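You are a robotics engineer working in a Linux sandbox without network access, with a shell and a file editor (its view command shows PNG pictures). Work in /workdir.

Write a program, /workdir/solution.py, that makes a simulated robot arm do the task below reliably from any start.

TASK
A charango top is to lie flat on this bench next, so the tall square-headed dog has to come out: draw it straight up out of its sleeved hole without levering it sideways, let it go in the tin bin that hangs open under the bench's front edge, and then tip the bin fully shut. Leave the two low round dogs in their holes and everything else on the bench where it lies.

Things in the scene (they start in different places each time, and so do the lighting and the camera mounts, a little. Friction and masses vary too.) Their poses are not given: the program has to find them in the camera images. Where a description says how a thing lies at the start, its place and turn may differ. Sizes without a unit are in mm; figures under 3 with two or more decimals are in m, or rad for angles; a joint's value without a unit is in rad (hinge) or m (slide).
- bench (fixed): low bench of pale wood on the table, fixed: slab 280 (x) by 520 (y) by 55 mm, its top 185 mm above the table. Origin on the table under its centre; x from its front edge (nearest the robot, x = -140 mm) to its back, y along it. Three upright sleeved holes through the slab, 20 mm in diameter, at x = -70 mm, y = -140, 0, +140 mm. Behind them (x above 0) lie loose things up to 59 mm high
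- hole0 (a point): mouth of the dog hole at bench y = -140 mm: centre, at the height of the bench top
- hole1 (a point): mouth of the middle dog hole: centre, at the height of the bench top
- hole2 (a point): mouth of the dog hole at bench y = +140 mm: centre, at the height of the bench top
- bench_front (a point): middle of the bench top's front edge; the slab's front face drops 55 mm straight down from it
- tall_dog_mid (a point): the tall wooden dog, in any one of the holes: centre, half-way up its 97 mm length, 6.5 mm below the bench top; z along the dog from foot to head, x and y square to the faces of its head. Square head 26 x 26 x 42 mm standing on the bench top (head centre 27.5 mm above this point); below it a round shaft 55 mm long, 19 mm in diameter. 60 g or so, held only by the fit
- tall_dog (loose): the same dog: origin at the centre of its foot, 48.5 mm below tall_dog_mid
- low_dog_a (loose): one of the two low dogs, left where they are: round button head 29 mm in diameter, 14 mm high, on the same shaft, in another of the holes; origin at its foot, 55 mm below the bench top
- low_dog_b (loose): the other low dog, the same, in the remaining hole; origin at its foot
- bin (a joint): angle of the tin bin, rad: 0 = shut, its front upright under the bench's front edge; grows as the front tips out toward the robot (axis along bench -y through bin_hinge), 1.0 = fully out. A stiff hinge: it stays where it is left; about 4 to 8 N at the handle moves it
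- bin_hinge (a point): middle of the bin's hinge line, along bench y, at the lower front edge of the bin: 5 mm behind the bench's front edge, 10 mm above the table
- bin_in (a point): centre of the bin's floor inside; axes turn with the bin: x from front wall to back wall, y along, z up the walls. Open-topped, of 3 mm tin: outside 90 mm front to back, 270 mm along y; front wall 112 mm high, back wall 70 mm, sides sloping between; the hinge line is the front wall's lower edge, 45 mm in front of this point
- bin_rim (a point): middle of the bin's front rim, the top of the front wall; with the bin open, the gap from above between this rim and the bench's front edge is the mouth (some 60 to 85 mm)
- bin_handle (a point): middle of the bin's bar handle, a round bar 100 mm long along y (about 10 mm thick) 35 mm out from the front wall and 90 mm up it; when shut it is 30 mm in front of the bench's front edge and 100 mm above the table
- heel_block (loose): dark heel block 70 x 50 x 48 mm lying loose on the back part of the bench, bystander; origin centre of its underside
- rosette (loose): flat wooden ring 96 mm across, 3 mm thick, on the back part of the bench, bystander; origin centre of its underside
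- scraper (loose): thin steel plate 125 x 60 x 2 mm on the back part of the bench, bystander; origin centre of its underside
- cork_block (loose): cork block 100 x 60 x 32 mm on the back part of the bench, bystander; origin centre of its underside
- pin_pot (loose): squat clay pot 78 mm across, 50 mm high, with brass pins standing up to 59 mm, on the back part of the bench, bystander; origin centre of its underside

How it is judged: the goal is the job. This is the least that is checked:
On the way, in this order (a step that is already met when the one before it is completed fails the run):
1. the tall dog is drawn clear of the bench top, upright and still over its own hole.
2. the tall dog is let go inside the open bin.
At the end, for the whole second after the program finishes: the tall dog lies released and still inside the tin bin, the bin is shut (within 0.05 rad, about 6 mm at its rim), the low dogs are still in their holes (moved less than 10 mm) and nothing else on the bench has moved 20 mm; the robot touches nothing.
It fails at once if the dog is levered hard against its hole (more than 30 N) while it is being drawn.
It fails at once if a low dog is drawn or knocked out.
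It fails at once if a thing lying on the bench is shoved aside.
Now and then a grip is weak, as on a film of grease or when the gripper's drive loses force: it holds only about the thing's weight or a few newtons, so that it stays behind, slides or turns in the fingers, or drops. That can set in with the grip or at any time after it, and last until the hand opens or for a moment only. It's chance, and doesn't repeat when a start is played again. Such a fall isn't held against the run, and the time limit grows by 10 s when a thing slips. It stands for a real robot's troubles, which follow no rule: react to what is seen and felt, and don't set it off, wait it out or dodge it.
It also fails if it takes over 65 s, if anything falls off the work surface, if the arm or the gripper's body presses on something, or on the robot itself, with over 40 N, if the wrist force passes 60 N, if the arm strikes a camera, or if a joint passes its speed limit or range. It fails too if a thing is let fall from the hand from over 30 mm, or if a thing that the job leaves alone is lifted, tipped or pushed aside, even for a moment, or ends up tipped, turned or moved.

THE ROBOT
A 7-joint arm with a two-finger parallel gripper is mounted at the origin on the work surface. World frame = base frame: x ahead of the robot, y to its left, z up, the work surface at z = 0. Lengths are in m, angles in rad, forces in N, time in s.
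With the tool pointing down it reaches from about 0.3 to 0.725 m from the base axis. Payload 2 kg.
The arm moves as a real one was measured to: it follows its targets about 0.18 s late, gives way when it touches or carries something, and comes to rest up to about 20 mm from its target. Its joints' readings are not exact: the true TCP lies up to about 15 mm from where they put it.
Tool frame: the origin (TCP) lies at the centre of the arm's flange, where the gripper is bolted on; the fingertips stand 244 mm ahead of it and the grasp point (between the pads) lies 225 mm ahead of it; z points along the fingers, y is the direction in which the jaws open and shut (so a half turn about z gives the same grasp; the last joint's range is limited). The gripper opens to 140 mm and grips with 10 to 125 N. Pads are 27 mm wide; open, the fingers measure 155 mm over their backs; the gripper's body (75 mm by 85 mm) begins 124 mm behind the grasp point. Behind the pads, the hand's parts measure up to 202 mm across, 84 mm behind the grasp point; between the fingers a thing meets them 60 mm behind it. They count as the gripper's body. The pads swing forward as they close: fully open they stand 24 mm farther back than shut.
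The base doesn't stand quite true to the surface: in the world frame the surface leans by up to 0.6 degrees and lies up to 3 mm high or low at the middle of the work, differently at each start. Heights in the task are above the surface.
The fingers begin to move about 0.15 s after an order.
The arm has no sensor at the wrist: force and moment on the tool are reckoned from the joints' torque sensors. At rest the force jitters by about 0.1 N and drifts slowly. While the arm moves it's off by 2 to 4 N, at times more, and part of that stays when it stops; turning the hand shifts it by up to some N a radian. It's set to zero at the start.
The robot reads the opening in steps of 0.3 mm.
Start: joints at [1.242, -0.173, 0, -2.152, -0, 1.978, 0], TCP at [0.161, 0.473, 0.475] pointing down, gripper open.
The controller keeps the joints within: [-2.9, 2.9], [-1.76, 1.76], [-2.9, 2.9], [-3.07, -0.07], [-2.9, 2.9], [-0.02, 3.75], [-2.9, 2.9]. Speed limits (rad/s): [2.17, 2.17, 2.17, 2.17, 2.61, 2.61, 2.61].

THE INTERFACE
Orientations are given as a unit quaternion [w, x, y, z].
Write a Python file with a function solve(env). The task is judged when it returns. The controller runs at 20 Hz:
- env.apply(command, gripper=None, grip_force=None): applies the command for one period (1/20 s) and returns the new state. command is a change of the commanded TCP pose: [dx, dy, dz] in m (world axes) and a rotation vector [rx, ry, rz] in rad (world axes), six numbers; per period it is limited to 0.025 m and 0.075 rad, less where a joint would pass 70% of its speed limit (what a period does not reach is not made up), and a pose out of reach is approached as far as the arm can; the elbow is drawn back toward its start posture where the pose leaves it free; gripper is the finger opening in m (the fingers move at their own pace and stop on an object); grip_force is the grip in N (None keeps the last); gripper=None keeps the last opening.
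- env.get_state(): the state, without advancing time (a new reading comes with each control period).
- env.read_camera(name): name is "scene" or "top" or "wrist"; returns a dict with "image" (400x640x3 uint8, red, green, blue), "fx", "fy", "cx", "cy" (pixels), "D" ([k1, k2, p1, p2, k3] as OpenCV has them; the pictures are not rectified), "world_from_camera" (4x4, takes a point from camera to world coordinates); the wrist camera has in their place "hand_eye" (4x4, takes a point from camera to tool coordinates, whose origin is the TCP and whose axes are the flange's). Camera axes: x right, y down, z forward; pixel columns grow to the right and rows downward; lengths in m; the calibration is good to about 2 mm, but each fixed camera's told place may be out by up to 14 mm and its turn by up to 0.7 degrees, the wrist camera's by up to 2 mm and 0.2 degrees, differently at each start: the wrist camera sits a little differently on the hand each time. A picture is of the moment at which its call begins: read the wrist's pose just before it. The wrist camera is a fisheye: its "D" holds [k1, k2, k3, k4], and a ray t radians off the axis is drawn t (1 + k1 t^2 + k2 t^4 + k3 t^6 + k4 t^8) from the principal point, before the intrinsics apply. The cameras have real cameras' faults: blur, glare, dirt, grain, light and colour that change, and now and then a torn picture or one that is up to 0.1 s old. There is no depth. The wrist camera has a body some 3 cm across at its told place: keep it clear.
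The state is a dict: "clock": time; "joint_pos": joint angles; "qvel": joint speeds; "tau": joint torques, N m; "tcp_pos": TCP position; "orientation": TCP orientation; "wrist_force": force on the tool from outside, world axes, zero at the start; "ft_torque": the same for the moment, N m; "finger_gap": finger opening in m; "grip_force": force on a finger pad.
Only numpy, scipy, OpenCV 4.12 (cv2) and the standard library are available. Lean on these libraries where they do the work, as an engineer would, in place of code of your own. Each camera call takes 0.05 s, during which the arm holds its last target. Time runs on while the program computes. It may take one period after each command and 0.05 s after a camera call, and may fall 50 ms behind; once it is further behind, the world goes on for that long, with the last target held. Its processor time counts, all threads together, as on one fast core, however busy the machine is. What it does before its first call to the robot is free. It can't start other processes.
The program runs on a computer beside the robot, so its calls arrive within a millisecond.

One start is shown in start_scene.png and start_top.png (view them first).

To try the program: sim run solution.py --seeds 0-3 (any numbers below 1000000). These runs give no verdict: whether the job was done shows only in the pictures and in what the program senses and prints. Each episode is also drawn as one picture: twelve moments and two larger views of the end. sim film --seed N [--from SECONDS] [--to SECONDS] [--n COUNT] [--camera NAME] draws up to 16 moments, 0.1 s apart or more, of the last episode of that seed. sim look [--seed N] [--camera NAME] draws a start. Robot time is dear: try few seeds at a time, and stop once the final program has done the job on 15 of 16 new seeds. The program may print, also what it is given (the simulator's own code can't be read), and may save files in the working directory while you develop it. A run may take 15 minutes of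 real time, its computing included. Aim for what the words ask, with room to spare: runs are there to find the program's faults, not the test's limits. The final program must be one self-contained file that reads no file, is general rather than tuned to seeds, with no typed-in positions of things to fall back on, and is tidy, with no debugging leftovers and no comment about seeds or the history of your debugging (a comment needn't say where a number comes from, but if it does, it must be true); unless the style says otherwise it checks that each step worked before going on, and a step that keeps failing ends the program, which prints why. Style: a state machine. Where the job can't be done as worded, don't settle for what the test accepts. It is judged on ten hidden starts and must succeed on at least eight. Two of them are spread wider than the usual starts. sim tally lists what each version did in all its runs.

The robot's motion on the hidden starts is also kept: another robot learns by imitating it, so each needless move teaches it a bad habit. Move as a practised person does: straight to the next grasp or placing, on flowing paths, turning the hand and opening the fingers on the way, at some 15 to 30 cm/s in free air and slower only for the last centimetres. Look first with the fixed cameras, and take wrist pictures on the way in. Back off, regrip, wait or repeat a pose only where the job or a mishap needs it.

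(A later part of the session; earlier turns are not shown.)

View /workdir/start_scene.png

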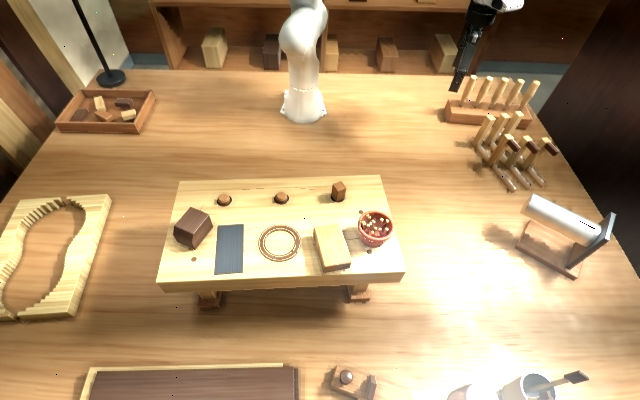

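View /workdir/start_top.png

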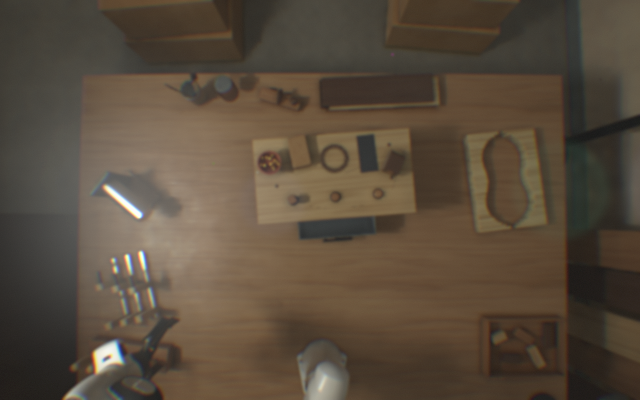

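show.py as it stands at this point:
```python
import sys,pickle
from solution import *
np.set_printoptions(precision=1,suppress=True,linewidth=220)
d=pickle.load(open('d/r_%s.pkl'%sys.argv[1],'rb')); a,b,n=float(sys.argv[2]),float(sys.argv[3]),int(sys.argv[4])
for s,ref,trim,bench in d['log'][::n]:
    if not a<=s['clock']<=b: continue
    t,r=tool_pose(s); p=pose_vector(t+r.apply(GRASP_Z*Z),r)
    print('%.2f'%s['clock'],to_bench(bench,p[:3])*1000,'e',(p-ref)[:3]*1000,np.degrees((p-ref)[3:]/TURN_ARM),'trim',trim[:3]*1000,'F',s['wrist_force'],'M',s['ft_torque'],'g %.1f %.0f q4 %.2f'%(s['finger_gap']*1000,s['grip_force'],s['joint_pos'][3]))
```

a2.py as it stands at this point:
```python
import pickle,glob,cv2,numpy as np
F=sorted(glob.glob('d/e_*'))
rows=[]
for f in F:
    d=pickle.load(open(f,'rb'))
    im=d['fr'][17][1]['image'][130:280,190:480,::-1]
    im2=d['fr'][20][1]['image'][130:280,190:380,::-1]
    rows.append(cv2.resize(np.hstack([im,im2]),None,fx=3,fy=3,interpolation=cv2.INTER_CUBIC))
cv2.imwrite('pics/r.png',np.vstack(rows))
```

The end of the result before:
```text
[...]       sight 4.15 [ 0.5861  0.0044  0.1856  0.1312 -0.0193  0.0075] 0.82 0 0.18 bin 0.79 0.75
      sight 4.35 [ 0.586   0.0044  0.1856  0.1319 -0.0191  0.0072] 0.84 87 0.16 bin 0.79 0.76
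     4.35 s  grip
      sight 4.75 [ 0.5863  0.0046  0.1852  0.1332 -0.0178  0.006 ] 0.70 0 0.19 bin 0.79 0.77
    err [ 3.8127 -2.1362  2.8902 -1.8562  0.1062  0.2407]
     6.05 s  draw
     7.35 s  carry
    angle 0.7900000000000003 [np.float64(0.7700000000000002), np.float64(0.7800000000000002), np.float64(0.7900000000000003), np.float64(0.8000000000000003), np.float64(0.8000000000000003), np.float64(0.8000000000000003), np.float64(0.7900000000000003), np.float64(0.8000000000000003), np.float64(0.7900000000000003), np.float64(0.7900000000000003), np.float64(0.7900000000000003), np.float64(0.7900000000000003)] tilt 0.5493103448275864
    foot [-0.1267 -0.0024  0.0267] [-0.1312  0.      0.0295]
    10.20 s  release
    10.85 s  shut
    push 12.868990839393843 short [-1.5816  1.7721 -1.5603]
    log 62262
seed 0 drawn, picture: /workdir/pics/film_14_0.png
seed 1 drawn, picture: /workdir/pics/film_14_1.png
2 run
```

```bash
cd /workdir; python3 show.py 62262 2 17 2; echo; python3 show.py 32088 3.5 17 2
cat > fr.py <<'E'
import sys,pickle,cv2,numpy as np
rows=[]
for k in sys.argv[2:]:
    d=pickle.load(open('d/r_%s.pkl'%k,'rb')); n=int(sys.argv[1])
    for _,s,r,_ in d['fr'][-n:]:
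        im=r['image'][...,::-1].copy(); cv2.putText(im,'%s %.2f'%(k,s['clock']),(5,20),0,.7,(0,255,0),2); rows.append(im)
while len(rows)%3: rows.append(rows[0]*0)
cv2.imwrite('pics/r.png',np.vstack([np.hstack(rows[i:i+3]) for i in range(0,len(rows),3)]))
E
python3 fr.py 7 62262 32088
```

View /workdir/pics/r.png

```text
2.05 [-185.6  152.4  308.3] e [-35.   29.5  -7.5] [ 0.9 -1.3  3.7] trim [ 2.9 -6.8  2.5] F [-0.9 -0.6 -0.9] M [-0.1  0.2 -0. ] g 70.0 0 q4 -2.12
2.15 [-170.   129.5  311.8] e [-34.4  27.9  -7.8] [ 0.5 -1.3  3.8] trim [ 3.2 -6.9  2.5] F [-1.8  1.3 -0.7] M [-0.   0.2  0.1] g 70.0 0 q4 -2.08
2.25 [-154.4  106.1  315.2] e [-33.7  25.7  -8.2] [-0.1 -1.3  3.8] trim [ 3.5 -7.   2.6] F [-1.   2.1 -0.3] M [0.  0.2 0.2] g 70.0 0 q4 -2.03
2.35 [-139.3   83.9  318.8] e [-33.6  24.6  -8.4] [-0.4 -1.3  3.8] trim [ 3.8 -7.   2.7] F [-1.2  0.6 -0.7] M [-0.   0.3  0.1] g 70.0 0 q4 -1.98
2.50 [-120.1   75.6  321.8] e [-22.   13.3  -4.3] [-0.4 -1.2  2.1] trim [ 4.3 -7.   2.9] F [-2.5 -0.4 -0.8] M [-0.1  0.2  0. ] g 70.0 0 q4 -1.89
2.65 [-104.    53.3  324.6] e [-12.6   7.1   0.6] [-0.4 -1.   0.8] trim [ 4.9 -6.8  3.1] F [-1.7 -0.5  0.7] M [-0.1  0.1 -0. ] g 70.0 0 q4 -1.83
2.75 [-96.2  42.6 323.8] e [-11.8   9.9   3.4] [-0.4 -0.9  0.9] trim [ 5.4 -6.5  3.2] F [-1.3  0.4 -0.3] M [0.  0.2 0. ] g 70.0 0 q4 -1.79
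2.90 [-86.5  27.8 321. ] e [-7.1  6.6  2.8] [-0.5 -0.7  2. ] trim [ 5.6 -6.2  3.2] F [-3.7  1.3 -0.6] M [0.1 0.2 0.1] g 70.0 0 q4 -1.76
3.05 [-78.7  14.7 317.3] e [-2.9  1.6  2.9] [-0.4 -0.5  3.9] trim [ 5.6 -6.   3.2] F [-1.8  0.3 -0.1] M [0.  0.1 0. ] g 70.0 0 q4 -1.73
3.15 [-75.2   7.2 314.8] e [-1.8 -0.2 11.1] [-0.3 -0.3  5. ] trim [ 5.5 -5.5  3.3] F [-2.1  1.2 -0.1] M [0.1 0.2 0.1] g 70.0 0 q4 -1.71
3.30 [-74.   -0.7 307.5] e [-1.7 -5.  18.8] [-0.3  0.3  2.9] trim [ 5.4 -4.8  3.1] F [-3.9 -0.2  0.1] M [ 0.   0.2 -0. ] g 70.0 0 q4 -1.71
3.45 [-70.4  -4.8 297.2] e [ 0.5 -6.4 22.7] [-0.5  0.8  1.4] trim [ 5.4 -4.   2.6] F [-2.4  0.8  1. ] M [0.1 0.1 0. ] g 70.0 0 q4 -1.71
3.55 [-67.7  -6.2 287.2] e [ 3.2 -6.1 22.4] [-0.7  0.9  1. ] trim [ 5.2 -2.9  1. ] F [-1.5  1.7  0.2] M [0.1 0.1 0.1] g 70.0 0 q4 -1.72
3.70 [-65.2  -7.2 270.6] e [ 5.6 -6.5  9.2] [-0.8  0.9  0.5] trim [ 4.4 -1.5 -0.8] F [-2.7  0.9 -2.2] M [0.1 0.2 0. ] g 70.0 0 q4 -1.75
3.85 [-65.1  -7.  260.2] e [ 5.5 -6.2 -0.1] [-0.7  1.   0.2] trim [ 3.1  0.2 -1.9] F [-2.7  0.7 -0.1] M [ 0.1  0.1 -0. ] g 70.0 0 q4 -1.77
3.95 [-65.   -6.3 256.8] e [ 5.7 -5.6 -3.2] [-0.7  0.9  0.1] trim [ 1.8  1.7 -1.5] F [-2.8  0.9  0.6] M [0.1 0.1 0. ] g 70.0 0 q4 -1.78
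4.10 [-64.3  -5.2 254.6] e [ 6.3 -4.3 -5.4] [-0.6  0.7 -0. ] trim [ 0.3  2.9 -0.4] F [-2.8  1.8 -1.7] M [0.1 0.3 0.1] g 70.0 0 q4 -1.79
4.25 [-65.   -3.1 255.1] e [ 5.4 -2.3 -4.9] [-0.3  0.4 -0.1] trim [-1.2  3.9  0.9] F [-3.4  0.7 -0.4] M [ 0.1  0.2 -0. ] g 70.0 0 q4 -1.80
4.35 [-66.1  -1.7 256.5] e [ 4.1 -1.2 -3.5] [-0.2  0.3 -0.1] trim [-2.5  4.3  2.1] F [-4.7  1.7 -1.1] M [0.1 0.3 0. ] g 70.0 0 q4 -1.80
4.50 [-67.8  -0.2 258.7] e [2.2 0.3 4.7] [ 0.1  0.1 -0.1] trim [-3.4  4.4  2.8] F [-2.3 -0.7 -0. ] M [ 0.   0.2 -0.1] g 70.0 0 q4 -1.81
4.60 [-68.5   0.4 258.5] e [ 1.5  1.  14.4] [ 0.2 -0.  -0.1] trim [-3.7  4.4  2.8] F [-3.4  0.4  1. ] M [ 0.1  0.2 -0.1] g 70.0 0 q4 -1.81
4.70 [-68.6   0.7 253.7] e [ 1.4  1.3 19.7] [ 0.3 -0.2 -0.1] trim [-3.9  4.3  2.4] F [-3.2  0.8  0.4] M [ 0.1  0.2 -0. ] g 70.0 0 q4 -1.83
4.85 [-70.2   1.1 239.8] e [-0.3  1.4 14.3] [ 0.4 -0.3 -0. ] trim [-4.   4.1  1.4] F [-2.3 -0.8  0.9] M [-0.   0.1 -0.1] g 70.0 0 q4 -1.86
4.95 [-72.3   1.5 231.2] e [-2.4  1.4 12.6] [ 0.4 -0.2 -0. ] trim [-3.9  3.9  0. ] F [-2.4 -0.1 -1.1] M [ 0.   0.2 -0.1] g 70.0 0 q4 -1.89
5.05 [-73.5   1.8 224.3] e [-3.7  1.6 10.4] [ 0.4 -0.2  0. ] trim [-3.4  3.6 -0.7] F [-3.6  1.3  0.3] M [0.1 0.2 0. ] g 70.0 0 q4 -1.90
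5.15 [-74.3   2.1 218.3] e [-4.5  1.6  5.7] [ 0.4 -0.2  0. ] trim [-2.5  3.3 -1.6] F [-2.8  1.5  0.8] M [0.  0.1 0.1] g 70.0 0 q4 -1.92
5.25 [-74.5   2.1 213.7] e [-4.8  1.6  1.5] [ 0.4 -0.1  0. ] trim [-1.3  2.9 -2.2] F [-3.4  1.8 -0.1] M [0.1 0.2 0.1] g 70.0 0 q4 -1.92
5.35 [-74.1   2.1 211.1] e [-4.4  1.5 -1. ] [ 0.4 -0.1  0. ] trim [-0.2  2.5 -2.3] F [-3.   0.2  0.5] M [ 0.   0.1 -0.1] g 70.0 0 q4 -1.93
5.45 [-73.7   2.2 209.8] e [-4.   1.7 -2.3] [ 0.4 -0.  -0. ] trim [ 0.9  2.1 -1.9] F [-3.6 -0.4  0.9] M [ 0.   0.1 -0.1] g 70.0 0 q4 -1.93
5.55 [-73.5   2.4 209.3] e [-3.8  1.8 -2.8] [ 0.5 -0.  -0. ] trim [ 1.9  1.7 -1.3] F [-2.9  0.6  0.4] M [ 0.   0.1 -0. ] g 70.0 0 q4 -1.93
5.65 [-73.5   2.6 209.2] e [-3.8  2.  -2.9] [ 0.5 -0.  -0.1] trim [ 2.8  1.2 -0.6] F [-4.   0.5  0.2] M [ 0.   0.2 -0.1] g 70.0 0 q4 -1.93
5.75 [-73.5   2.8 209.1] e [-3.8  2.2 -2.9] [ 0.6 -0.  -0.1] trim [3.8 0.7 0.1] F [-3.7  0.4  1. ] M [ 0.   0.1 -0.1] g 70.0 0 q4 -1.93
5.85 [-73.4   2.9 209.1] e [-3.8  2.4 -3. ] [ 0.6 -0.  -0.1] trim [4.7 0.1 0.9] F [-3.9 -0.1  0.6] M [ 0.   0.2 -0.1] g 70.0 0 q4 -1.93
5.95 [-73.    3.  209.5] e [-3.4  2.5 -2.6] [ 0.6 -0.1 -0.1] trim [ 5.7 -0.5  1.6] F [-4.4  1.1  0.2] M [ 0.   0.2 -0. ] g 47.7 0 q4 -1.92
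6.05 [-72.    3.1 210.5] e [-2.4  2.8 -1.6] [ 0.7 -0.2 -0.1] trim [ 5.7 -0.5  1.6] F [-6.1  0.1  2.1] M [-0.1  1.  -0.1] g 24.0 60 q4 -1.92
6.20 [-71.5   3.1 210.7] e [-1.9  2.7 -6.8] [ 0.7 -0.2 -0.1] trim [ 5.7 -0.5  1.6] F [-5.8  1.2 -0.2] M [0.1 0.9 0. ] g 24.0 60 q4 -1.92
6.30 [-71.4   3.1 210.8] e [ -1.9   2.6 -13.8] [ 0.7 -0.2 -0.1] trim [ 5.7 -0.5  1.6] F [-6.4  1.3 -1.6] M [-0.  1.  0.] g 24.0 60 q4 -1.92
6.40 [-71.3   3.1 212.4] e [ -1.8   2.5 -19.1] [ 0.7 -0.2 -0.1] trim [ 5.7 -0.5  1.6] F [-6.6  0.9 -1. ] M [-0.1  0.9 -0. ] g 24.0 60 q4 -1.92
6.50 [-71.1   3.  216.7] e [ -1.6   2.4 -21.8] [ 0.7 -0.  -0.1] trim [ 5.7 -0.5  1.6] F [-4.4 -0.4 -1.4] M [-0.1  1.  -0. ] g 24.0 60 q4 -1.90
6.60 [-70.9   2.8 222.5] e [ -1.4   2.2 -23.1] [ 0.7  0.2 -0.1] trim [ 5.7 -0.5  1.6] F [-5.   0.1 -1.6] M [-0.1  1.2 -0. ] g 24.0 60 q4 -1.89
6.70 [-70.7   2.6 228.7] e [ -1.1   2.  -23.8] [ 0.6  0.3 -0.1] trim [ 5.7 -0.5  1.6] F [-6.9 -0.4 -1.1] M [-0.1  1.2 -0.1] g 24.0 60 q4 -1.87
6.80 [-70.5   2.3 235.3] e [ -0.9   1.8 -24.2] [ 0.6  0.4 -0.1] trim [ 5.7 -0.5  1.6] F [-4.1  0.6 -1.6] M [-0.1  1.2  0.1] g 24.0 60 q4 -1.86
6.90 [-70.3   2.1 242.3] e [ -0.7   1.6 -24.2] [ 0.6  0.5 -0.1] trim [ 5.7 -0.5  1.6] F [-5.   0.  -2.4] M [-0.2  1.3  0. ] g 24.0 60 q4 -1.84
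7.00 [-70.2   1.9 249.5] e [ -0.6   1.3 -24. ] [ 0.6  0.5 -0.1] trim [ 5.7 -0.5  1.6] F [-4.1 -0.3 -0.9] M [-0.2  1.1  0. ] g 24.0 60 q4 -1.83
7.10 [-70.1   1.6 256.8] e [ -0.4   1.1 -23.7] [ 0.6  0.5 -0.1] trim [ 5.7 -0.5  1.6] F [-6.5 -0.1 -0.9] M [-0.2  1.2 -0. ] g 24.0 60 q4 -1.81
7.20 [-69.1   1.5 264.3] e [  0.6   1.1 -23.2] [ 0.6  0.3 -0.1] trim [ 5.7 -0.5  1.6] F [-4.1 -0.6 -0.6] M [-0.1  0.5 -0.1] g 24.0 60 q4 -1.80
7.30 [-64.3   1.6 273.2] e [  5.4   1.9 -20.5] [ 0.6 -0.5 -0.1] trim [ 5.7 -0.5  1.6] F [-3.2  0.7 -1.5] M [ 0.1  0.3 -0. ] g 24.0 60 q4 -1.78
7.45 [-61.1   2.2 284.7] e [ 10.3   3.4 -11.8] [ 0.6 -0.7 -0.2] trim [ 4.9 -0.7  2.8] F [-4.2  1.7 -0.6] M [0.1 0.3 0. ] g 24.0 60 q4 -1.75
7.55 [-60.7   2.3 289. ] e [19.8  4.8 -8.8] [ 0.6  0.1 -0.7] trim [ 3.2 -1.4  4.6] F [-2.9  0.7 -0.5] M [ 0.1  0.2 -0. ] g 24.0 60 q4 -1.74
7.65 [-62.    1.5 292.4] e [34.9  6.  -5.2] [ 0.4  1.5 -1.6] trim [ 2.1 -1.7  5.3] F [-0.9 -0.2 -0.6] M [ 0.1  0.  -0.1] g 24.0 60 q4 -1.74
7.75 [-69.6   0.3 295.5] e [50.9  7.   0. ] [ 0.1  3.6 -3. ] trim [ 1.2 -1.9  5.5] F [-0.5  0.3  0.4] M [ 0.  0. -0.] g 24.0 60 q4 -1.77
7.85 [-82.8  -1.1 297.8] e [61.8  7.2  4.8] [-0.2  4.8 -4.2] trim [ 0.4 -2.   5.6] F [-1.   1.2  0. ] M [ 0.1  0.  -0. ] g 24.0 60 q4 -1.84
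7.95 [-102.1   -2.2  299.5] e [62.3  6.2  8.6] [-0.2  4.9 -4.6] trim [-0.7 -2.1  5.5] F [-0.5 -0.1  0.5] M [ 0.   0.1 -0.1] g 24.0 60 q4 -1.96
8.10 [-139.2   -2.7  301. ] e [41.3  3.  13.7] [ 0.1  3.7 -3.7] trim [-2.5 -2.2  5.1] F [-3.7 -0.4 -0.6] M [-0.   0.6 -0.1] g 24.0 60 q4 -2.14
8.20 [-161.    -1.6  300.3] e [32.2  3.1 23.7] [ 0.2  4.5 -3.5] trim [-4.9 -2.3  4.1] F [-4.5  1.1 -0.1] M [0.  0.7 0. ] g 24.0 60 q4 -2.24
8.30 [-176.1   -0.4  294.9] e [26.1  3.7 35.7] [ 0.1  5.2 -3. ] trim [-5.8 -2.4  3.4] F [-2.9  0.4  0.2] M [ 0.   0.7 -0. ] g 24.0 60 q4 -2.33
8.40 [-187.1   -0.1  282.1] e [19.2  3.4 46.1] [ 0.   5.8 -2.3] trim [-6.3 -2.5  2.8] F [-3.1  1.2  0.3] M [0.  0.7 0.1] g 24.0 60 q4 -2.44
8.50 [-195.1   -0.3  262.2] e [13.7  2.4 47.2] [-0.1  5.5 -1.8] trim [-6.7 -2.5  2.2] F [-3.8  0.9 -0.1] M [-0.   0.8  0. ] g 24.0 60 q4 -2.56
8.60 [-201.3   -0.6  237.2] e [ 9.3  1.4 39.1] [-0.2  4.7 -1.6] trim [-7.1 -2.6  1.4] F [-4.   1.6 -1. ] M [-0.   0.9  0.1] g 24.0 60 q4 -2.68
8.70 [-207.4   -0.3  212.1] e [-0.2  0.2 28.9] [-0.2  3.7 -1.4] trim [-7.5 -2.6  0.5] F [-3.7 -0.5 -2. ] M [-0.1  1.1 -0.1] g 24.0 60 q4 -2.79
8.80 [-211.6    0.5  191.4] e [-9.4 -0.3 22.8] [-0.2  2.9 -1.2] trim [-7.6 -2.6 -0.1] F [-3.9 -0.2 -2.1] M [-0.1  1.2 -0.1] g 24.0 60 q4 -2.87
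8.90 [-213.     0.7  177.1] e [-15.6  -0.9  23.1] [-0.3  2.2 -1.1] trim [-7.2 -2.6 -0.3] F [-4.6 -0.3 -1.8] M [-0.   1.2 -0.1] g 24.0 60 q4 -2.93
9.00 [-211.4   -0.6  166.3] e [-18.8  -2.6  26.9] [-0.5  1.5 -1.1] trim [-6.5 -2.6 -0.7] F [-4.2  0.2 -1.3] M [-0.1  1.2 -0. ] g 24.0 60 q4 -2.97
9.10 [-207.5   -1.3  155.3] e [-19.   -3.3  28.4] [-0.5  0.8 -0.9] trim [-5.5 -2.4 -1.4] F [-4.9 -0.6 -1.1] M [-0.1  1.3 -0.1] g 24.0 60 q4 -3.00
9.20 [-202.7   -0.5  142.9] e [-17.6  -2.4  23. ] [-0.4 -0.3 -0.7] trim [-4.1 -2.1 -2.7] F [-3.6  0.6 -0.9] M [-0.1  1.3 -0. ] g 24.0 60 q4 -3.02
9.30 [-198.7    1.1  129.8] e [-17.2  -0.9  16.1] [-0.2 -0.7 -0.4] trim [-2.  -1.9 -4.5] F [-2.7  1.1 -1.8] M [-0.1  1.3  0. ] g 24.0 60 q4 -3.03
9.40 [-196.2    2.9  117.8] e [-18.1   0.8  10.2] [ 0.  -0.6 -0.2] trim [ 0.2 -1.8 -5.6] F [-4.5  1.2 -2.8] M [-0.1  1.4  0. ] g 24.0 60 q4 -3.03
9.50 [-193.3    4.5  108.2] e [-18.2   2.3   6.1] [ 0.3 -0.3 -0.1] trim [ 2.6 -2.1 -5.7] F [-3.6  0.2 -1. ] M [-0.1  1.1 -0. ] g 24.0 60 q4 -3.02
9.60 [-187.8    5.2  102.3] e [-13.9   3.4   2.1] [ 0.4 -0.4 -0. ] trim [ 5.5 -2.7 -5.5] F [-3.3  1.  -1.5] M [-0.1  1.2  0. ] g 24.0 60 q4 -3.01
9.70 [-182.8    4.7   97.5] e [-9.2  3.5 -2.2] [ 0.5 -0.3 -0. ] trim [ 8.2 -3.6 -5.1] F [-3.4  1.5 -1.2] M [-0.1  1.2  0.1] g 24.0 60 q4 -2.99
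9.80 [-178.9    3.    94.3] e [-5.2  2.2 -5.2] [0.3 0.  0. ] trim [10.2 -4.4 -4.1] F [-5.   0.  -1.7] M [-0.1  1.3 -0.1] g 24.0 60 q4 -2.98
9.90 [-175.4    0.6   93.4] e [-1.5  0.3 -6.1] [0.1 0.1 0. ] trim [11.2 -4.8 -2.7] F [-4.7  1.4 -2.4] M [-0.1  1.3  0.1] g 24.0 60 q4 -2.96
10.00 [-172.6   -1.1   94.3] e [ 1.6 -1.  -5.1] [-0.1  0.   0. ] trim [11.4 -4.8 -1.2] F [-3.3  0.3 -2.5] M [-0.1  1.4 -0. ] g 24.0 60 q4 -2.96
10.10 [-170.7   -1.9   95.7] e [ 3.5 -1.5 -3.7] [-0.2 -0.1 -0. ] trim [10.8 -4.5  0. ] F [-3.2  0.3 -1.4] M [-0.1  1.3 -0. ] g 24.0 60 q4 -2.95
10.20 [-169.8   -2.1   96.5] e [ 4.4 -1.6 -2.9] [-0.2 -0.2 -0. ] trim [ 9.9 -4.1  0.9] F [-2.   0.3 -1.5] M [-0.1  1.4 -0. ] g 24.0 60 q4 -2.95
10.35 [-169.5   -1.7   96.8] e [ 4.7 -1.1 -2.6] [-0.2 -0.3  0.1] trim [ 8.7 -3.8  1.6] F [-3.2 -0.1 -1.7] M [-0.   1.4 -0.1] g 24.0 60 q4 -2.95
10.45 [-169.3   -1.7   97.1] e [ 4.8 -1.1 -2.3] [-0.3 -0.3  0.2] trim [ 7.6 -3.5  2.2] F [-2.8  0.7 -0.1] M [-0.1  1.2  0. ] g 34.0 0 q4 -2.95
10.55 [-169.2   -2.    97.4] e [ 6.1 -1.3 -3.5] [-0.4 -0.5  0.2] trim [ 6.3 -3.2  2.7] F [-3.3  1.3 -1.1] M [-0.1  1.3  0.1] g 51.9 0 q4 -2.95
10.65 [-169.5   -2.5   97.6] e [ 11.6  -1.2 -11. ] [-0.5 -1.3  0.2] trim [ 5.3 -2.9  3.1] F [-3.   0.9 -1.5] M [-0.1  1.2  0. ] g 51.9 0 q4 -2.95
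10.75 [-172.9   -2.8   97.2] e [ 17.4  -1.  -23.6] [-0.6 -1.8  0.4] trim [ 4.8 -2.7  3.5] F [-3.4 -0.1 -2.3] M [-0.   1.3 -0.1] g 51.9 0 q4 -2.95
10.85 [-179.5   -3.   100.3] e [ 20.   -1.  -32.5] [-0.5 -1.6  0.5] trim [ 4.3 -2.6  4.3] F [-3.2  1.4 -2.4] M [-0.   1.3  0.1] g 51.9 0 q4 -2.95
11.00 [-189.1   -3.6  117.4] e [ 18.7   2.9 -23.3] [-0.1 -1.1  0.5] trim [ 3.3 -2.3  6.1] F [-2.6  0.  -1.6] M [-0.   1.2 -0. ] g 51.9 0 q4 -2.94
11.10 [-195.3   -4.2  130.1] e [ 19.4  12.7 -13. ] [ 0.2 -1.5  0.5] trim [ 2.1 -2.1  7.7] F [-3.4  1.3 -2.2] M [0.  1.2 0.1] g 42.1 0 q4 -2.94
11.20 [-203.9   -8.1  139.4] e [17.1 22.4 -2.3] [ 0.4 -1.6  0.2] trim [ 1.2 -2.2  8.3] F [-4.5  0.  -0.7] M [ 0.   1.1 -0.1] g 17.0 0 q4 -2.94
11.30 [-212.5  -16.8  145. ] e [15.5 27.3  4.8] [ 0.4 -1.8 -0.4] trim [ 0.6 -2.6  8.4] F [-2.3  1.7 -0.4] M [0.  1.1 0.1] g 0.3 0 q4 -2.94
11.40 [-221.4  -29.2  145.9] e [13.9 28.4  7.3] [ 0.3 -2.  -0.6] trim [ 0.  -3.2  8.1] F [-4.2  0.2 -0. ] M [-0.   1.  -0.1] g 0.0 0 q4 -2.94
11.50 [-230.8  -43.1  143.4] e [12.1 27.8  6.4] [ 0.2 -2.  -0.7] trim [-0.4 -3.8  7.8] F [-3.5  0.9 -0.3] M [-0.1  1.   0. ] g 0.0 0 q4 -2.94
11.60 [-239.7  -57.4  140.2] e [10.2 25.5  4.7] [ 0.2 -1.8 -0.8] trim [-0.7 -4.5  7.4] F [-4.1  0.7 -2.3] M [-0.   1.1  0. ] g 0.0 0 q4 -2.93
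11.70 [-247.8  -70.9  137.9] e [ 5.9 20.   8.1] [ 0.2 -1.4 -0.7] trim [-1.  -5.2  7.2] F [-4.   0.8 -1.3] M [-0.1  1.   0. ] g 0.0 0 q4 -2.93
11.80 [-253.7  -82.2  136.8] e [-0.3 12.4 17.8] [ 0.2 -1.1 -0.7] trim [-1.3 -6.1  6.8] F [-4.1 -0.6 -1. ] M [-0.1  1.  -0.1] g 0.0 0 q4 -2.92
11.90 [-257.5  -88.9  134.2] e [-8.4  4.7 29.7] [ 0.4 -0.8 -0.7] trim [-1.4 -6.6  6.2] F [-3.4 -0.   0.1] M [-0.1  0.9 -0. ] g 0.0 0 q4 -2.92
12.00 [-259.4  -93.8  127.4] e [-15.2  -1.8  37.4] [ 0.4 -0.2 -0.6] trim [-1.1 -6.8  5.2] F [-3.6 -0.5 -0.2] M [-0.1  1.  -0. ] g 0.0 0 q4 -2.92
12.10 [-255.7  -96.6  117. ] e [-15.2  -5.2  37.5] [ 0.1 -0.2 -0.4] trim [-0.3 -6.7  3.5] F [-3.4 -0.4 -0.8] M [-0.1  1.  -0.1] g 0.0 0 q4 -2.92
12.20 [-250.1  -95.1  102.7] e [-17.   -4.2  28.6] [ 0.2  0.7 -0.2] trim [-0.3 -6.7  3.5] F [-3.5  0.3 -0.2] M [-0.1  0.9 -0. ] g 0.0 0 q4 -2.92
12.30 [-244.8  -92.2   88.6] e [-21.1  -2.3  12.5] [ 0.2  1.8 -0.1] trim [-0.3 -6.7  3.5] F [-2.5  0.1 -0. ] M [-0.   0.8 -0. ] g 0.0 0 q4 -2.92
12.40 [-238.7  -90.9   79.8] e [-24.   -1.6  -2.5] [0.1 1.9 0.1] trim [-0.3 -6.7  3.5] F [-3.4  0.5 -1.5] M [-0.  1.  0.] g 0.0 0 q4 -2.91
12.50 [-231.6  -91.2   78.4] e [-25.9  -2.3 -10.1] [-0.   1.9  0.1] trim [-0.3 -6.7  3.5] F [-4.3  0.9 -0.7] M [-0.   0.9  0. ] g 0.0 0 q4 -2.90
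12.60 [-222.9  -92.7   83.3] e [-26.2  -3.9 -11.1] [-0.1  1.5  0.1] trim [-0.3 -6.7  3.5] F [-8.7  1.   3.4] M [0.3 2.1 0.2] g -0.0 3 q4 -2.88
12.70 [-218.6  -92.9   86.8] e [-31.6  -4.8 -12.8] [0.1 1.4 0.1] trim [-0.3 -6.7  3.5] F [-11.4   1.5   1.1] M [0.2 2.9 0.2] g -0.0 3 q4 -2.87
12.80 [-213.1  -93.    91.3] e [-34.2  -5.3 -11.9] [ 0.2  1.3 -0. ] trim [-0.3 -6.7  3.5] F [-8.2  1.2 -3. ] M [0.1 2.5 0.2] g -0.0 2 q4 -2.85
12.90 [-204.7  -93.3   96.8] e [-29.6  -4.8  -7.6] [ 0.3  1.1 -0.1] trim [-0.3 -6.7  3.5] F [-5.9  1.7 -2.7] M [0.1 2.3 0.2] g -0.0 2 q4 -2.83
13.00 [-196.3  -93.5  101.3] e [-25.1  -4.4  -4.2] [ 0.2  0.8 -0. ] trim [-0.3 -6.7  3.5] F [-7.6 -0.3  0.7] M [0.2 2.1 0.1] g -0.0 2 q4 -2.81
13.10 [-189.7  -93.7  104.3] e [-22.4  -4.2  -2.1] [ 0.1  0.7 -0. ] trim [-0.3 -6.7  3.5] F [-8.8  1.7  0.5] M [0.3 2.2 0.2] g -0.0 2 q4 -2.79
13.20 [-184.9  -93.8  106.1] e [-21.5  -4.2  -1.1] [0.1 0.6 0. ] trim [-0.3 -6.7  3.5] F [-9.   1.7  1.3] M [0.2 2.1 0.2] g -0.0 2 q4 -2.78
13.30 [-180.7  -93.9  107.5] e [-21.2  -4.2  -0.2] [0.1 0.5 0. ] trim [-0.3 -6.7  3.5] F [-7.5  1.9  0.6] M [0.2 2.  0.2] g -0.0 2 q4 -2.77
13.40 [-176.5  -94.   108.6] e [-21.   -4.3   0.5] [0.1 0.5 0. ] trim [-0.3 -6.7  3.5] F [-7.1 -0.1  1. ] M [0.2 1.9 0.1] g -0.0 2 q4 -2.75
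13.50 [-172.1  -94.   109.6] e [-20.6  -4.3   1.1] [0.  0.4 0. ] trim [-0.3 -6.7  3.5] F [-7.   2.   1.4] M [0.2 1.8 0.2] g -0.0 2 q4 -2.74
< truncated lines 108-114 >
...[-154.5  -95.2  111.4] e [ 8.1 -0.2 -8.2] [0.1 0.4 0. ] trim [-0.3 -6.7  3.5] F [-2.3  1.8 -1. ] M [0.  1.  0.1] g 0.0 0 q4 -2.68
14.30 [-155.7  -99.6  112.7] e [ 19.   -4.  -17.7] [-0.4  0.7  0.5] trim [-0.4 -6.5  3.6] F [-3.4  0.  -2.6] M [-0.   1.1 -0.1] g 0.0 0 q4 -2.68
14.40 [-160.1 -104.3  116.9] e [ 26.   -8.4 -23.5] [-0.8  1.   1. ] trim [-0.9 -6.1  4. ] F [-3.1  0.9 -1.3] M [-0.1  0.9  0. ] g 0.0 0 q4 -2.68
14.50 [-168.1 -106.7  125.2] e [ 25.2 -11.2 -21.4] [-0.9  1.2  1.1] trim [-2.1 -5.1  5.1] F [-3.  1. -2.] M [-0.1  1.   0. ] g 0.0 0 q4 -2.70
14.60 [-177.2 -106.5  136.4] e [ 18.5 -11.9 -12.3] [-0.7  1.   1.1] trim [-4.7 -3.1  7. ] F [-2.4  0.4 -1.5] M [-0.1  1.1  0. ] g 0.0 0 q4 -2.72
14.70 [-185.1 -104.1  146.9] e [ 11.1 -10.3  -2.5] [-0.3  0.4  1. ] trim [-7.9 -0.3  8.6] F [-3.3 -0.4 -0.6] M [-0.1  1.  -0.1] g 0.0 0 q4 -2.74
14.80 [-191.1 -100.   153.9] e [ 4.9 -6.9  4.2] [-0.  -0.1  0.8] trim [-10.    2.    8.5] F [-3.2  0.2 -0. ] M [-0.1  1.  -0. ] g 0.0 0 q4 -2.76
14.90 [-195.3  -95.5  156.9] e [ 0.2 -2.9  7.1] [ 0.2 -0.5  0.7] trim [-10.8   3.5   7.2] F [-4.3  1.3 -0.7] M [-0.   1.1  0.1] g 0.0 0 q4 -2.78
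15.00 [-198.3  -91.5  156.6] e [-3.3  0.7  6.7] [ 0.3 -0.5  0.6] trim [-10.6   4.    5.3] F [-3.  -1.1 -0.9] M [-0.   1.1 -0.1] g 0.0 0 q4 -2.79
15.10 [-200.3  -88.8  154.5] e [-5.7  3.1  4.6] [ 0.3 -0.2  0.5] trim [-9.6  3.7  3.8] F [-4.2 -1.6  0.3] M [-0.   0.9 -0.2] g 0.0 0 q4 -2.80
15.20 [-201.4  -87.4  153.1] e [-6.9  4.3  3.2] [ 0.3 -0.   0.4] trim [-8.1  2.8  2.7] F [-2.9  0.5 -1.5] M [-0.   1.1  0. ] g 0.0 0 q4 -2.80

3.60 [ -75.1 -141.2  303.2] e [-2.5 -3.9 17.4] [-0.6  0.5 -4.1] trim [ 5.9 -5.6  3.1] F [ 2.2 -4.5 -1.8] M [-0.8 -0.3 -0.1] g 70.0 0 q4 -1.61
3.70 [ -73.3 -143.   295.7] e [-2.5 -3.9 22.9] [-0.6  0.9 -3.7] trim [ 6.  -4.8  2.3] F [ 2.8 -3.  -0.6] M [-0.5 -0.4 -0.2] g 70.0 0 q4 -1.61
3.85 [ -67.3 -144.3  282.6] e [ 2.2 -5.  18.4] [-0.9  0.9 -1.4] trim [ 5.9 -4.   1.1] F [ 2.1 -3.8  0.3] M [-0.6 -0.3 -0.1] g 70.0 0 q4 -1.62
3.95 [ -65.2 -144.9  272.8] e [ 4.2 -5.8 18.7] [-0.9  1.  -0.8] trim [ 5.5 -3.  -0.4] F [ 2.4 -3.2 -0.4] M [-0.5 -0.3 -0.1] g 70.0 0 q4 -1.63
4.05 [ -63.9 -144.9  262.7] e [ 5.4 -5.8 18.6] [-0.8  0.9 -0.5] trim [ 4.9 -2.2 -1.1] F [ 2.8 -2.  -1.1] M [-0.3 -0.4 -0.1] g 70.0 0 q4 -1.65
4.15 [ -63.8 -144.5  252.1] e [ 5.6 -5.4 18. ] [-0.8  0.8 -0.3] trim [ 4.2 -1.4 -1.8] F [ 2.9 -1.2 -0.3] M [-0.1 -0.4 -0.1] g 70.0 0 q4 -1.68
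4.30 [ -64.6 -144.1  236.3] e [ 4.7 -4.6 10.5] [-0.6  0.7 -0.1] trim [ 3.4 -0.7 -2.4] F [ 3.8 -2.9 -2.8] M [-0.5 -0.5 -0.2] g 70.0 0 q4 -1.72
4.40 [ -65.9 -143.8  227.7] e [ 3.5 -4.1  8.9] [-0.5  0.7 -0.1] trim [ 2.6  0.2 -3.1] F [ 2.4 -3.1 -1.6] M [-0.5 -0.3 -0.1] g 70.0 0 q4 -1.74
4.50 [ -66.5 -143.1  220.9] e [ 3.  -3.4  6.8] [-0.4  0.6 -0. ] trim [ 2.   0.9 -3.2] F [ 2.8 -3.8 -0.1] M [-0.6 -0.4 -0.2] g 70.0 0 q4 -1.76
4.60 [ -67.1 -142.3  214.5] e [ 2.6 -2.7  1.9] [-0.3  0.5  0. ] trim [ 1.3  1.6 -3.1] F [ 2.5 -2.8 -0.5] M [-0.5 -0.3 -0.1] g 70.0 0 q4 -1.77
4.70 [ -67.7 -141.6  209.7] e [ 2.  -2.  -2.4] [-0.2  0.4  0.1] trim [ 0.7  2.2 -2.9] F [ 2.7 -2.4  0.1] M [-0.3 -0.4 -0.2] g 70.0 0 q4 -1.78
4.80 [ -68.  -141.   207.1] e [ 1.8 -1.4 -4.9] [-0.1  0.4  0.1] trim [ 0.3  2.7 -1.9] F [ 2.1 -2.7 -1.3] M [-0.5 -0.3 -0.1] g 70.0 0 q4 -1.79
4.90 [ -67.8 -140.5  206.3] e [ 2.1 -0.9 -5.8] [-0.   0.3  0.1] trim [-0.2  3.  -0.6] F [ 2.5 -2.9 -1.2] M [-0.5 -0.3 -0.1] g 70.0 0 q4 -1.79
5.00 [ -67.5 -140.   206.4] e [ 2.5 -0.4 -5.6] [0.1 0.2 0.2] trim [-0.8  3.2  0.9] F [ 2.  -3.  -1.7] M [-0.6 -0.2 -0.1] g 70.0 0 q4 -1.79
5.10 [ -67.3 -139.4  207.3] e [ 2.8  0.1 -4.7] [0.2 0.1 0.2] trim [-1.4  3.3  2.2] F [ 2.1 -3.1 -0.6] M [-0.5 -0.2 -0.1] g 70.0 0 q4 -1.79
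5.20 [ -67.2 -138.9  208.9] e [ 3.   0.6 -3.1] [ 0.3 -0.   0.2] trim [-2.1  3.2  3.3] F [ 1.8 -3.7 -0.1] M [-0.6 -0.2 -0.1] g 70.0 0 q4 -1.79
5.30 [ -67.3 -138.4  210.5] e [ 2.9  1.2 -1.5] [ 0.4 -0.2  0.2] trim [-2.8  3.   4. ] F [ 3.5 -2.4 -1.3] M [-0.5 -0.5 -0.2] g 70.0 0 q4 -1.79
5.40 [ -67.8 -137.9  211.9] e [ 2.5  1.7 -0.2] [ 0.5 -0.3  0.3] trim [-3.5  2.7  4.3] F [ 3.  -2.7 -1. ] M [-0.5 -0.4 -0.2] g 60.0 0 q4 -1.80
5.50 [ -68.3 -137.5  212.6] e [2.  2.2 0.6] [ 0.6 -0.4  0.3] trim [-3.9  2.5  4.3] F [ 3.  -3.3 -1.2] M [-0.6 -0.4 -0.2] g 35.2 0 q4 -1.80
5.65 [ -69.  -136.8  213.9] e [ 1.5  3.  -0.2] [ 0.8 -0.5  0.3] trim [-3.9  2.5  4.3] F [ 2.6 -3.6 -1.5] M [-0.9 -0.5 -0.1] g 24.0 60 q4 -1.80
5.75 [ -69.1 -137.2  213.6] e [ 1.3  2.5 -7.4] [ 0.8 -0.5  0.3] trim [-3.9  2.5  4.3] F [ 4.  -3.7 -1.6] M [-0.7 -0.7 -0.2] g 24.0 60 q4 -1.80
5.85 [ -68.9 -137.1  214.4] e [  1.5   2.5 -13.7] [ 0.9 -0.6  0.3] trim [-3.9  2.5  4.3] F [ 3.7 -2.6 -2.7] M [-0.6 -0.5 -0.2] g 24.0 60 q4 -1.80
5.95 [ -68.8 -137.1  217.3] e [  1.6   2.5 -17.8] [ 0.9 -0.8  0.3] trim [-3.9  2.5  4.3] F [ 3.2 -4.2 -2.8] M [-1.  -0.2 -0.2] g 24.0 60 q4 -1.80
6.05 [ -69.3 -137.3  222.1] e [  1.    2.3 -19.9] [ 1.  -1.   0.3] trim [-3.9  2.5  4.3] F [ 2.3 -3.6 -2.5] M [-0.9 -0.3 -0.1] g 24.0 60 q4 -1.80
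6.15 [ -69.6 -137.6  229.1] e [  0.7   2.1 -19.9] [ 1.  -1.2  0.3] trim [-3.9  2.5  4.3] F [ 3.9 -3.1 -1.5] M [-0.8 -0.6 -0.2] g 24.0 60 q4 -1.79
6.25 [ -69.8 -137.8  237.1] e [  0.5   1.9 -19. ] [ 1.  -1.4  0.4] trim [-3.9  2.5  4.3] F [ 2.8 -3.4 -2.2] M [-1.  -0.4 -0.2] g 24.0 60 q4 -1.78
6.35 [ -69.9 -138.   244.8] e [  0.3   1.7 -18.2] [ 1.  -1.4  0.4] trim [-3.9  2.5  4.3] F [ 3.6 -4.1 -1.6] M [-1.1 -0.5 -0.2] g 24.0 60 q4 -1.77
6.45 [ -70.  -138.2  252.1] e [  0.2   1.5 -17.9] [ 1.  -1.5  0.5] trim [-3.9  2.5  4.3] F [ 2.9 -3.7 -1.7] M [-1.  -0.4 -0.2] g 24.0 60 q4 -1.76
6.55 [ -70.  -138.4  259. ] e [  0.2   1.4 -18. ] [ 1.  -1.4  0.6] trim [-3.9  2.5  4.3] F [ 2.2 -4.1 -2. ] M [-1.1 -0.3 -0.1] g 24.0 60 q4 -1.74
6.65 [ -70.1 -138.3  265.8] e [  0.1   1.5 -18.2] [ 1.  -1.4  0.6] trim [-3.9  2.5  4.3] F [ 3.5 -3.4 -1.8] M [-0.7 -0.4 -0.2] g 24.0 60 q4 -1.73
6.75 [ -70.9 -136.6  272.8] e [ -0.4   3.2 -18.2] [ 1.1 -1.3  0.8] trim [-3.9  2.5  4.3] F [ 2.  -2.6 -1.3] M [-0.5 -0.2 -0.1] g 24.0 60 q4 -1.71
6.85 [ -71.3 -135.   280.1] e [ -0.5   4.9 -15.1] [ 1.2 -1.3  0.9] trim [-3.9  2.5  4.3] F [ 3.1 -1.8 -2. ] M [-0.4 -0.3 -0.2] g 24.0 60 q4 -1.70
7.00 [ -71.1 -134.1  289.3] e [ 3.8  2.5 -8. ] [ 1.3 -0.8  1.5] trim [-3.8  1.3  6.1] F [ 2.2 -2.8 -2.2] M [-0.6 -0.2 -0.1] g 24.0 60 q4 -1.68
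7.10 [ -71.3 -133.7  292.5] e [13.3 -5.1 -5.3] [1.4 0.3 2.6] trim [-3.8  0.5  6.9] F [ 2.1 -2.1 -1.5] M [-0.4 -0.2 -0.1] g 24.0 60 q4 -1.67
7.20 [ -73.  -131.8  295.8] e [ 26.8 -15.4  -0.9] [1.5 2.  3.7] trim [-4.1  0.2  7.2] F [ 5.  -2.1 -1.6] M [-0.4 -0.6 -0.2] g 24.0 60 q4 -1.68
7.30 [ -80.3 -126.4  298.1] e [ 39.6 -24.9   3.7] [1.5 4.  4.6] trim [-4.4  0.3  7.2] F [ 4.7 -5.8 -1.8] M [-1.  -0.5 -0.3] g 24.0 60 q4 -1.72
7.40 [ -91.6 -116.8  299.4] e [ 49.2 -29.7   7.4] [1.5 4.9 4.8] trim [-4.9  0.5  7.2] F [ 4.4 -4.9 -0.7] M [-0.8 -0.4 -0.3] g 24.0 60 q4 -1.80
7.50 [-109.1 -103.4  300.3] e [ 50.7 -27.9  10.3] [1.3 5.  4.6] trim [-5.7  0.7  7. ] F [ 4.9 -3.1 -0.2] M [-0.5 -0.5 -0.3] g 24.0 60 q4 -1.92
7.60 [-131.6  -88.3  300.8] e [ 44.4 -21.   12.4] [1.2 4.6 4.1] trim [-6.9  1.1  6.7] F [ 4.6 -3.5 -0.8] M [-0.6 -0.3 -0.3] g 24.0 60 q4 -2.04
7.75 [-166.4  -69.3  299.5] e [23.7 -5.9 14.1] [1.  3.3 2.8] trim [-8.2  1.3  6.1] F [ 2.6 -3.2 -0.4] M [-0.5  0.  -0.4] g 24.0 60 q4 -2.21
7.85 [-184.3  -62.9  296.8] e [16.7 -3.4 21.8] [0.9 4.1 2.6] trim [-9.5  1.1  5.1] F [ 3.4 -3.2  0.5] M [-0.4  0.  -0.4] g 24.0 60 q4 -2.29
7.95 [-195.1  -59.4  290.7] e [14.3 -2.2 33. ] [1.  4.9 1.9] trim [-9.7  0.9  4.4] F [ 1.6 -3.5  2. ] M [-0.4  0.3 -0.3] g 24.0 60 q4 -2.37
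8.05 [-202.7  -56.2  278.2] e [12.6  1.2 44.1] [0.9 5.6 0.9] trim [-9.9  0.8  3.9] F [ 3.3 -3.3  1.3] M [-0.4  0.2 -0.4] g 24.0 60 q4 -2.46
8.15 [-208.8  -53.6  258.6] e [11.   4.5 46.5] [0.8 5.4 0.4] trim [-10.1   0.7   3.4] F [ 3.1 -4.5  1.2] M [-0.5  0.3 -0.5] g 24.0 60 q4 -2.57
8.25 [-215.1  -52.2  233.5] e [ 8.3  6.7 39.4] [0.8 4.8 0.2] trim [-10.3   0.4   2.7] F [ 2.3 -4.   0.7] M [-0.4  0.5 -0.4] g 24.0 60 q4 -2.68
8.35 [-222.3  -52.5  208.1] e [-1.4  7.8 28.6] [0.7 4.2 0.2] trim [-10.5   0.1   2. ] F [ 2.6 -4.2 -1.5] M [-0.4  0.7 -0.5] g 24.0 60 q4 -2.79
8.45 [-227.6  -54.5  187.3] e [-11.6   7.3  21.7] [0.7 3.8 0.2] trim [-10.4  -0.4   1.5] F [ 2.7 -2.6 -0.4] M [-0.1  0.7 -0.4] g 24.0 60 q4 -2.87
8.55 [-228.9  -58.1  174. ] e [-18.1   4.7  22.3] [0.4 3.2 0.1] trim [-9.8 -0.8  1.2] F [ 1.3 -3.2  0.6] M [-0.1  0.9 -0.4] g 24.0 60 q4 -2.93
8.65 [-226.3  -62.1  164.7] e [-20.6   1.3  26.9] [-0.1  2.3 -0.1] trim [-8.9 -1.   0.8] F [ 1.8 -4.3  1.8] M [-0.2  0.8 -0.5] g 24.0 60 q4 -2.98
8.75 [-221.3  -65.5  155.3] e [-20.7  -2.1  30.8] [-0.6  1.6 -0.1] trim [-7.9 -0.9  0.1] F [ 2.7 -3.1  0.7] M [-0.1  0.9 -0.4] g 24.0 60 q4 -3.01
8.85 [-216.6  -68.4  144. ] e [-20.1  -5.1  28.7] [-1.1  0.9 -0.2] trim [-6.6 -0.6 -1.1] F [ 1.9 -3.5  1.5] M [-0.1  1.  -0.5] g 24.0 60 q4 -3.03
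8.95 [-212.7  -70.2  132.5] e [-20.1  -6.9  23.1] [-1.5  0.2 -0.1] trim [-4.5  0.3 -3.3] F [ 0.7 -5.4  1. ] M [-0.3  1.2 -0.7] g 24.0 60 q4 -3.04
9.05 [-210.4  -71.1  121.1] e [-21.8  -7.6  17.5] [-1.7  0.1  0.2] trim [-1.9  1.7 -5.6] F [ 1.1 -4.   0.3] M [-0.1  1.3 -0.5] g 24.0 60 q4 -3.04
9.15 [-208.3  -71.3  110.5] e [-23.4  -7.7  12.7] [-1.6  0.3 -0.1] trim [ 1.1  3.1 -7. ] F [ 2.3 -3.   1.6] M [ 0.1  1.  -0.4] g 24.0 60 q4 -3.03
9.25 [-202.4  -69.5  103.5] e [-19.2  -6.6   8.5] [-1.3 -0.  -0.8] trim [ 4.5  4.7 -7.9] F [ 2.7 -4.3  2.5] M [-0.2  0.6 -0.6] g 24.0 60 q4 -3.02
9.35 [-195.9  -67.3   97.9] e [-13.   -5.4   3.7] [-1.1 -0.2 -1. ] trim [ 8.1  6.2 -8.8] F [ 4.2 -3.9  0.8] M [-0.1  0.7 -0.5] g 24.0 60 q4 -3.00
9.45 [-190.6  -64.6   93.9] e [-7.5 -3.5 -0.1] [-0.8 -0.2 -1. ] trim [10.8  7.5 -9.1] F [ 2.4 -4.3  1.9] M [-0.1  0.9 -0.6] g 24.0 60 q4 -2.98
9.55 [-186.8  -61.5   91.3] e [-3.3 -1.  -2.7] [-0.4  0.  -0.9] trim [12.3  8.2 -8.9] F [ 1.6 -4.1  1.5] M [-0.1  1.1 -0.5] g 24.0 60 q4 -2.96
9.65 [-184.4  -58.6   90.1] e [-0.5  1.5 -3.9] [ 0.   0.2 -0.7] trim [13.   8.3 -8.1] F [ 1.7 -5.5  1.6] M [-0.3  1.1 -0.7] g 24.0 60 q4 -2.95
9.75 [-183.   -56.4   90.1] e [ 1.2  3.4 -3.9] [ 0.4  0.2 -0.5] trim [13.   7.8 -7.1] F [ 2.4 -5.3  1.2] M [-0.3  1.1 -0.7] g 24.0 60 q4 -2.95
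9.85 [-182.4  -54.8   90.3] e [ 2.   4.9 -3.8] [ 0.6  0.2 -0.3] trim [12.6  6.9 -6.1] F [ 3.1 -4.   2.5] M [-0.1  0.8 -0.6] g 24.0 60 q4 -2.95
10.00 [-181.7  -56.    90.9] e [ 2.6  3.6 -3.1] [ 0.5  0.2 -0.3] trim [12.1  5.6 -5.1] F [ 1.4 -5.1  1.2] M [-0.3  1.2 -0.7] g 24.0 60 q4 -2.95
10.10 [-181.   -57.5   91.9] e [ 3.1  2.  -2.1] [ 0.4  0.1 -0.4] trim [11.4  4.8 -4.4] F [ 2.7 -2.8  2.7] M [ 0.1  0.8 -0.4] g 24.0 60 q4 -2.95
10.20 [-180.   -58.3   93.4] e [ 3.9  1.1 -0.6] [ 0.4 -0.1 -0.4] trim [10.6  4.4 -4. ] F [ 1.9 -4.4  1.3] M [-0.2  1.  -0.6] g 46.3 0 q4 -2.95
10.30 [-179.2  -58.4   95.2] e [ 7.8  0.4 -3.1] [ 0.4 -1.  -0.4] trim [ 9.6  4.2 -3.9] F [ 2.7 -4.3  1.5] M [-0.2  0.9 -0.6] g 51.9 0 q4 -2.95
10.40 [-177.9  -57.3  100. ] e [16.8  0.1 -8.5] [ 0.5 -3.   0. ] trim [ 8.9  4.  -4.2] F [ 2.9 -2.9  1.9] M [-0.   0.8 -0.4] g 51.9 0 q4 -2.95
10.50 [-179.4  -56.2  104.4] e [ 23.9   0.  -15.7] [ 0.4 -4.5  1. ] trim [ 8.1  3.9 -4.4] F [ 1.8 -4.   2.3] M [-0.2  0.9 -0.5] g 51.9 0 q4 -2.95
10.60 [-183.6  -54.5  107.1] e [ 27.7   1.  -23.7] [ 0.5 -5.3  1.6] trim [ 7.1  3.7 -4.2] F [ 2.6 -4.4  2.6] M [-0.3  0.8 -0.6] g 51.9 0 q4 -2.95
10.75 [-191.1  -52.3  109.5] e [ 29.8   5.7 -26.3] [ 0.9 -5.7  1.9] trim [ 5.   3.4 -2.5] F [ 1.7 -3.7  2. ] M [-0.2  0.9 -0.5] g 51.9 0 q4 -2.95
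10.85 [-195.3  -53.3  110.9] e [ 36.6  10.2 -23.9] [ 0.7 -7.3  2. ] trim [ 2.7  2.9 -0.1] F [ 2.4 -2.6  2.1] M [-0.   0.7 -0.4] g 42.1 0 q4 -2.95
10.95 [-200.4  -56.9  112.6] e [ 42.6  12.7 -19.8] [ 0.5 -8.7  1.5] trim [0.9 2.5 1.7] F [ 5.3 -3.3  1.8] M [-0.2  0.1 -0.4] g 20.4 59 q4 -2.95
11.05 [-204.7  -61.2  116.6] e [ 49.2  14.4 -13.5] [ 0.4 -9.9  0.7] trim [-1.1  2.1  3.1] F [ 6.  -3.7  3.3] M [-0.3 -0.5 -0.4] g 19.8 59 q4 -2.94
11.15 [-211.   -68.1  119.7] e [50.8 12.9 -7.1] [-0.  -9.9  0.5] trim [-3.9  1.5  4.3] F [ 5.9 -3.6  2.6] M [-0.4 -0.6 -0.3] g 19.8 59 q4 -2.93
11.25 [-219.2  -76.1  120.6] e [44.9  9.6  2.2] [-0.2 -8.7  0.3] trim [-8.1  0.8  5.4] F [ 5.3 -3.6  4.5] M [-0.3 -0.7 -0.3] g 19.8 59 q4 -2.93
11.35 [-227.1  -82.8  118.8] e [33.9  6.  13. ] [-0.2 -7.   0.2] trim [-12.6   0.3   6.1] F [ 4.2 -2.6  4.3] M [-0.2 -0.6 -0.2] g 19.5 59 q4 -2.93
11.45 [-228.7  -86.4  117.6] e [25.7  3.4 26.5] [-0.  -5.9  0.2] trim [-15.6   0.    6.2] F [ 7.6 -3.5  7.8] M [-0.3 -2.  -0.2] g 19.5 59 q4 -2.93
11.55 [-227.3  -87.5  116.4] e [21.5  2.7 38.3] [ 0.2 -5.5  0. ] trim [-18.   -0.1   5.3] F [ 6.3 -3.6 11.2] M [-0.8 -2.2 -0.3] g 19.5 59 q4 -2.93
11.65 [-222.4  -88.2  112.8] e [21.   1.9 42.9] [ 0.3 -5.6  0.3] trim [-19.2  -0.2   4.4] F [ 7.9 -4.6 14.2] M [-0.9 -3.  -0.4] g 19.5 59 q4 -2.93
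11.75 [-214.8  -90.2  107.4] e [19.6 -0.  39.5] [ 0.2 -5.2  1.1] trim [-19.2  -0.2   4.4] F [ 7.2 -4.6 14.3] M [-0.8 -3.  -0.4] g 19.5 60 q4 -2.92
11.85 [-206.7  -92.1  101.9] e [19. -2. 29.] [-0.1 -5.   1.3] trim [-19.2  -0.2   4.4] F [-58.3   6.5  86. ] M [ 1.8  7.4 -0. ] g 19.8 71 q4 -2.91
11.95 [-206.9  -91.5  102.1] e [-0.4  0.4 -1.8] [-0.3 -0.4  0. ] trim [-19.2  -0.2   4.4] F [-17.2   1.   36.1] M [ 0.3  1.4 -0.3] g 19.5 67 q4 -2.91
12.05 [-206.4  -90.3  103. ] e [ -2.1   1.8 -10.1] [-0.7 -1.4  0.6] trim [-19.3  -0.3   4.3] F [-10.1  -1.3  15.2] M [-0.1  2.1 -0.5] g 19.5 64 q4 -2.91
12.15 [-206.5  -90.   103.5] e [ -5.7   2.7 -24.5] [-0.5 -2.7  0.8] trim [-19.3  -0.5   4.4] F [ 2.3 -3.5  2.3] M [-0.3  0.3 -0.5] g 19.5 61 q4 -2.91
12.25 [-203.9  -91.3  106.3] e [ -6.4   1.6 -33.9] [-0.1 -2.9  0.4] trim [-19.2  -0.6   5.1] F [ 1.2 -2.8  0.9] M [-0.1  0.7 -0.3] g 19.5 60 q4 -2.90
12.35 [-199.8  -92.5  111.6] e [ -4.1   0.  -35.4] [ 0.  -1.8  0.2] trim [-18.9  -0.7   7.4] F [ 2.4 -3.8  1. ] M [-0.3  0.6 -0.4] g 19.5 60 q4 -2.86
12.45 [-195.   -92.6  120.5] e [  0.1  -0.6 -28.5] [ 0.  -0.8 -0.1] trim [-18.7  -0.6  12.3] F [ 2.9 -4.   0.3] M [-0.3  0.7 -0.4] g 19.5 61 q4 -2.83
12.55 [-191.7  -92.4  129.3] e [  3.3  -0.7 -20.3] [-0.1 -0.2 -0.2] trim [-19.1  -0.4  18.1] F [ 3.6 -3.5  1.2] M [-0.2  0.4 -0.4] g 19.5 62 q4 -2.80
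12.65 [-190.3  -92.6  136.6] e [  4.7  -1.  -13.2] [-0.1  0.  -0.3] trim [-20.1  -0.2  22.5] F [ 3.7 -3.7  0.3] M [-0.3  0.5 -0.4] g 19.5 62 q4 -2.79
12.75 [-190.3  -92.9  142.2] e [ 4.6 -1.2 -7.6] [-0.2  0.1 -0.3] trim [-21.3   0.1  25.3] F [ 2.7 -3.   1.4] M [-0.1  0.5 -0.3] g 19.5 62 q4 -2.78
12.85 [-191.2  -93.2  146.3] e [ 3.7 -1.3 -3.5] [-0.2  0.1 -0.2] trim [-22.4   0.4  26.9] F [ 2.8 -4.2  0.9] M [-0.3  0.5 -0.5] g 19.5 62 q4 -2.78
12.95 [-191.9  -93.4  149.5] e [ 3.  -1.4 -0.3] [-0.2  0.1 -0.2] trim [-23.3   0.7  27.6] F [ 3.2 -5.3  0.5] M [-0.5  0.5 -0.6] g 19.5 62 q4 -2.78
13.05 [-192.2  -93.5  151.7] e [ 2.7 -1.4  1.9] [-0.2  0.1 -0.1] trim [-24.    1.   27.5] F [ 3.7 -4.2  0.5] M [-0.3  0.4 -0.5] g 19.5 62 q4 -2.78
```

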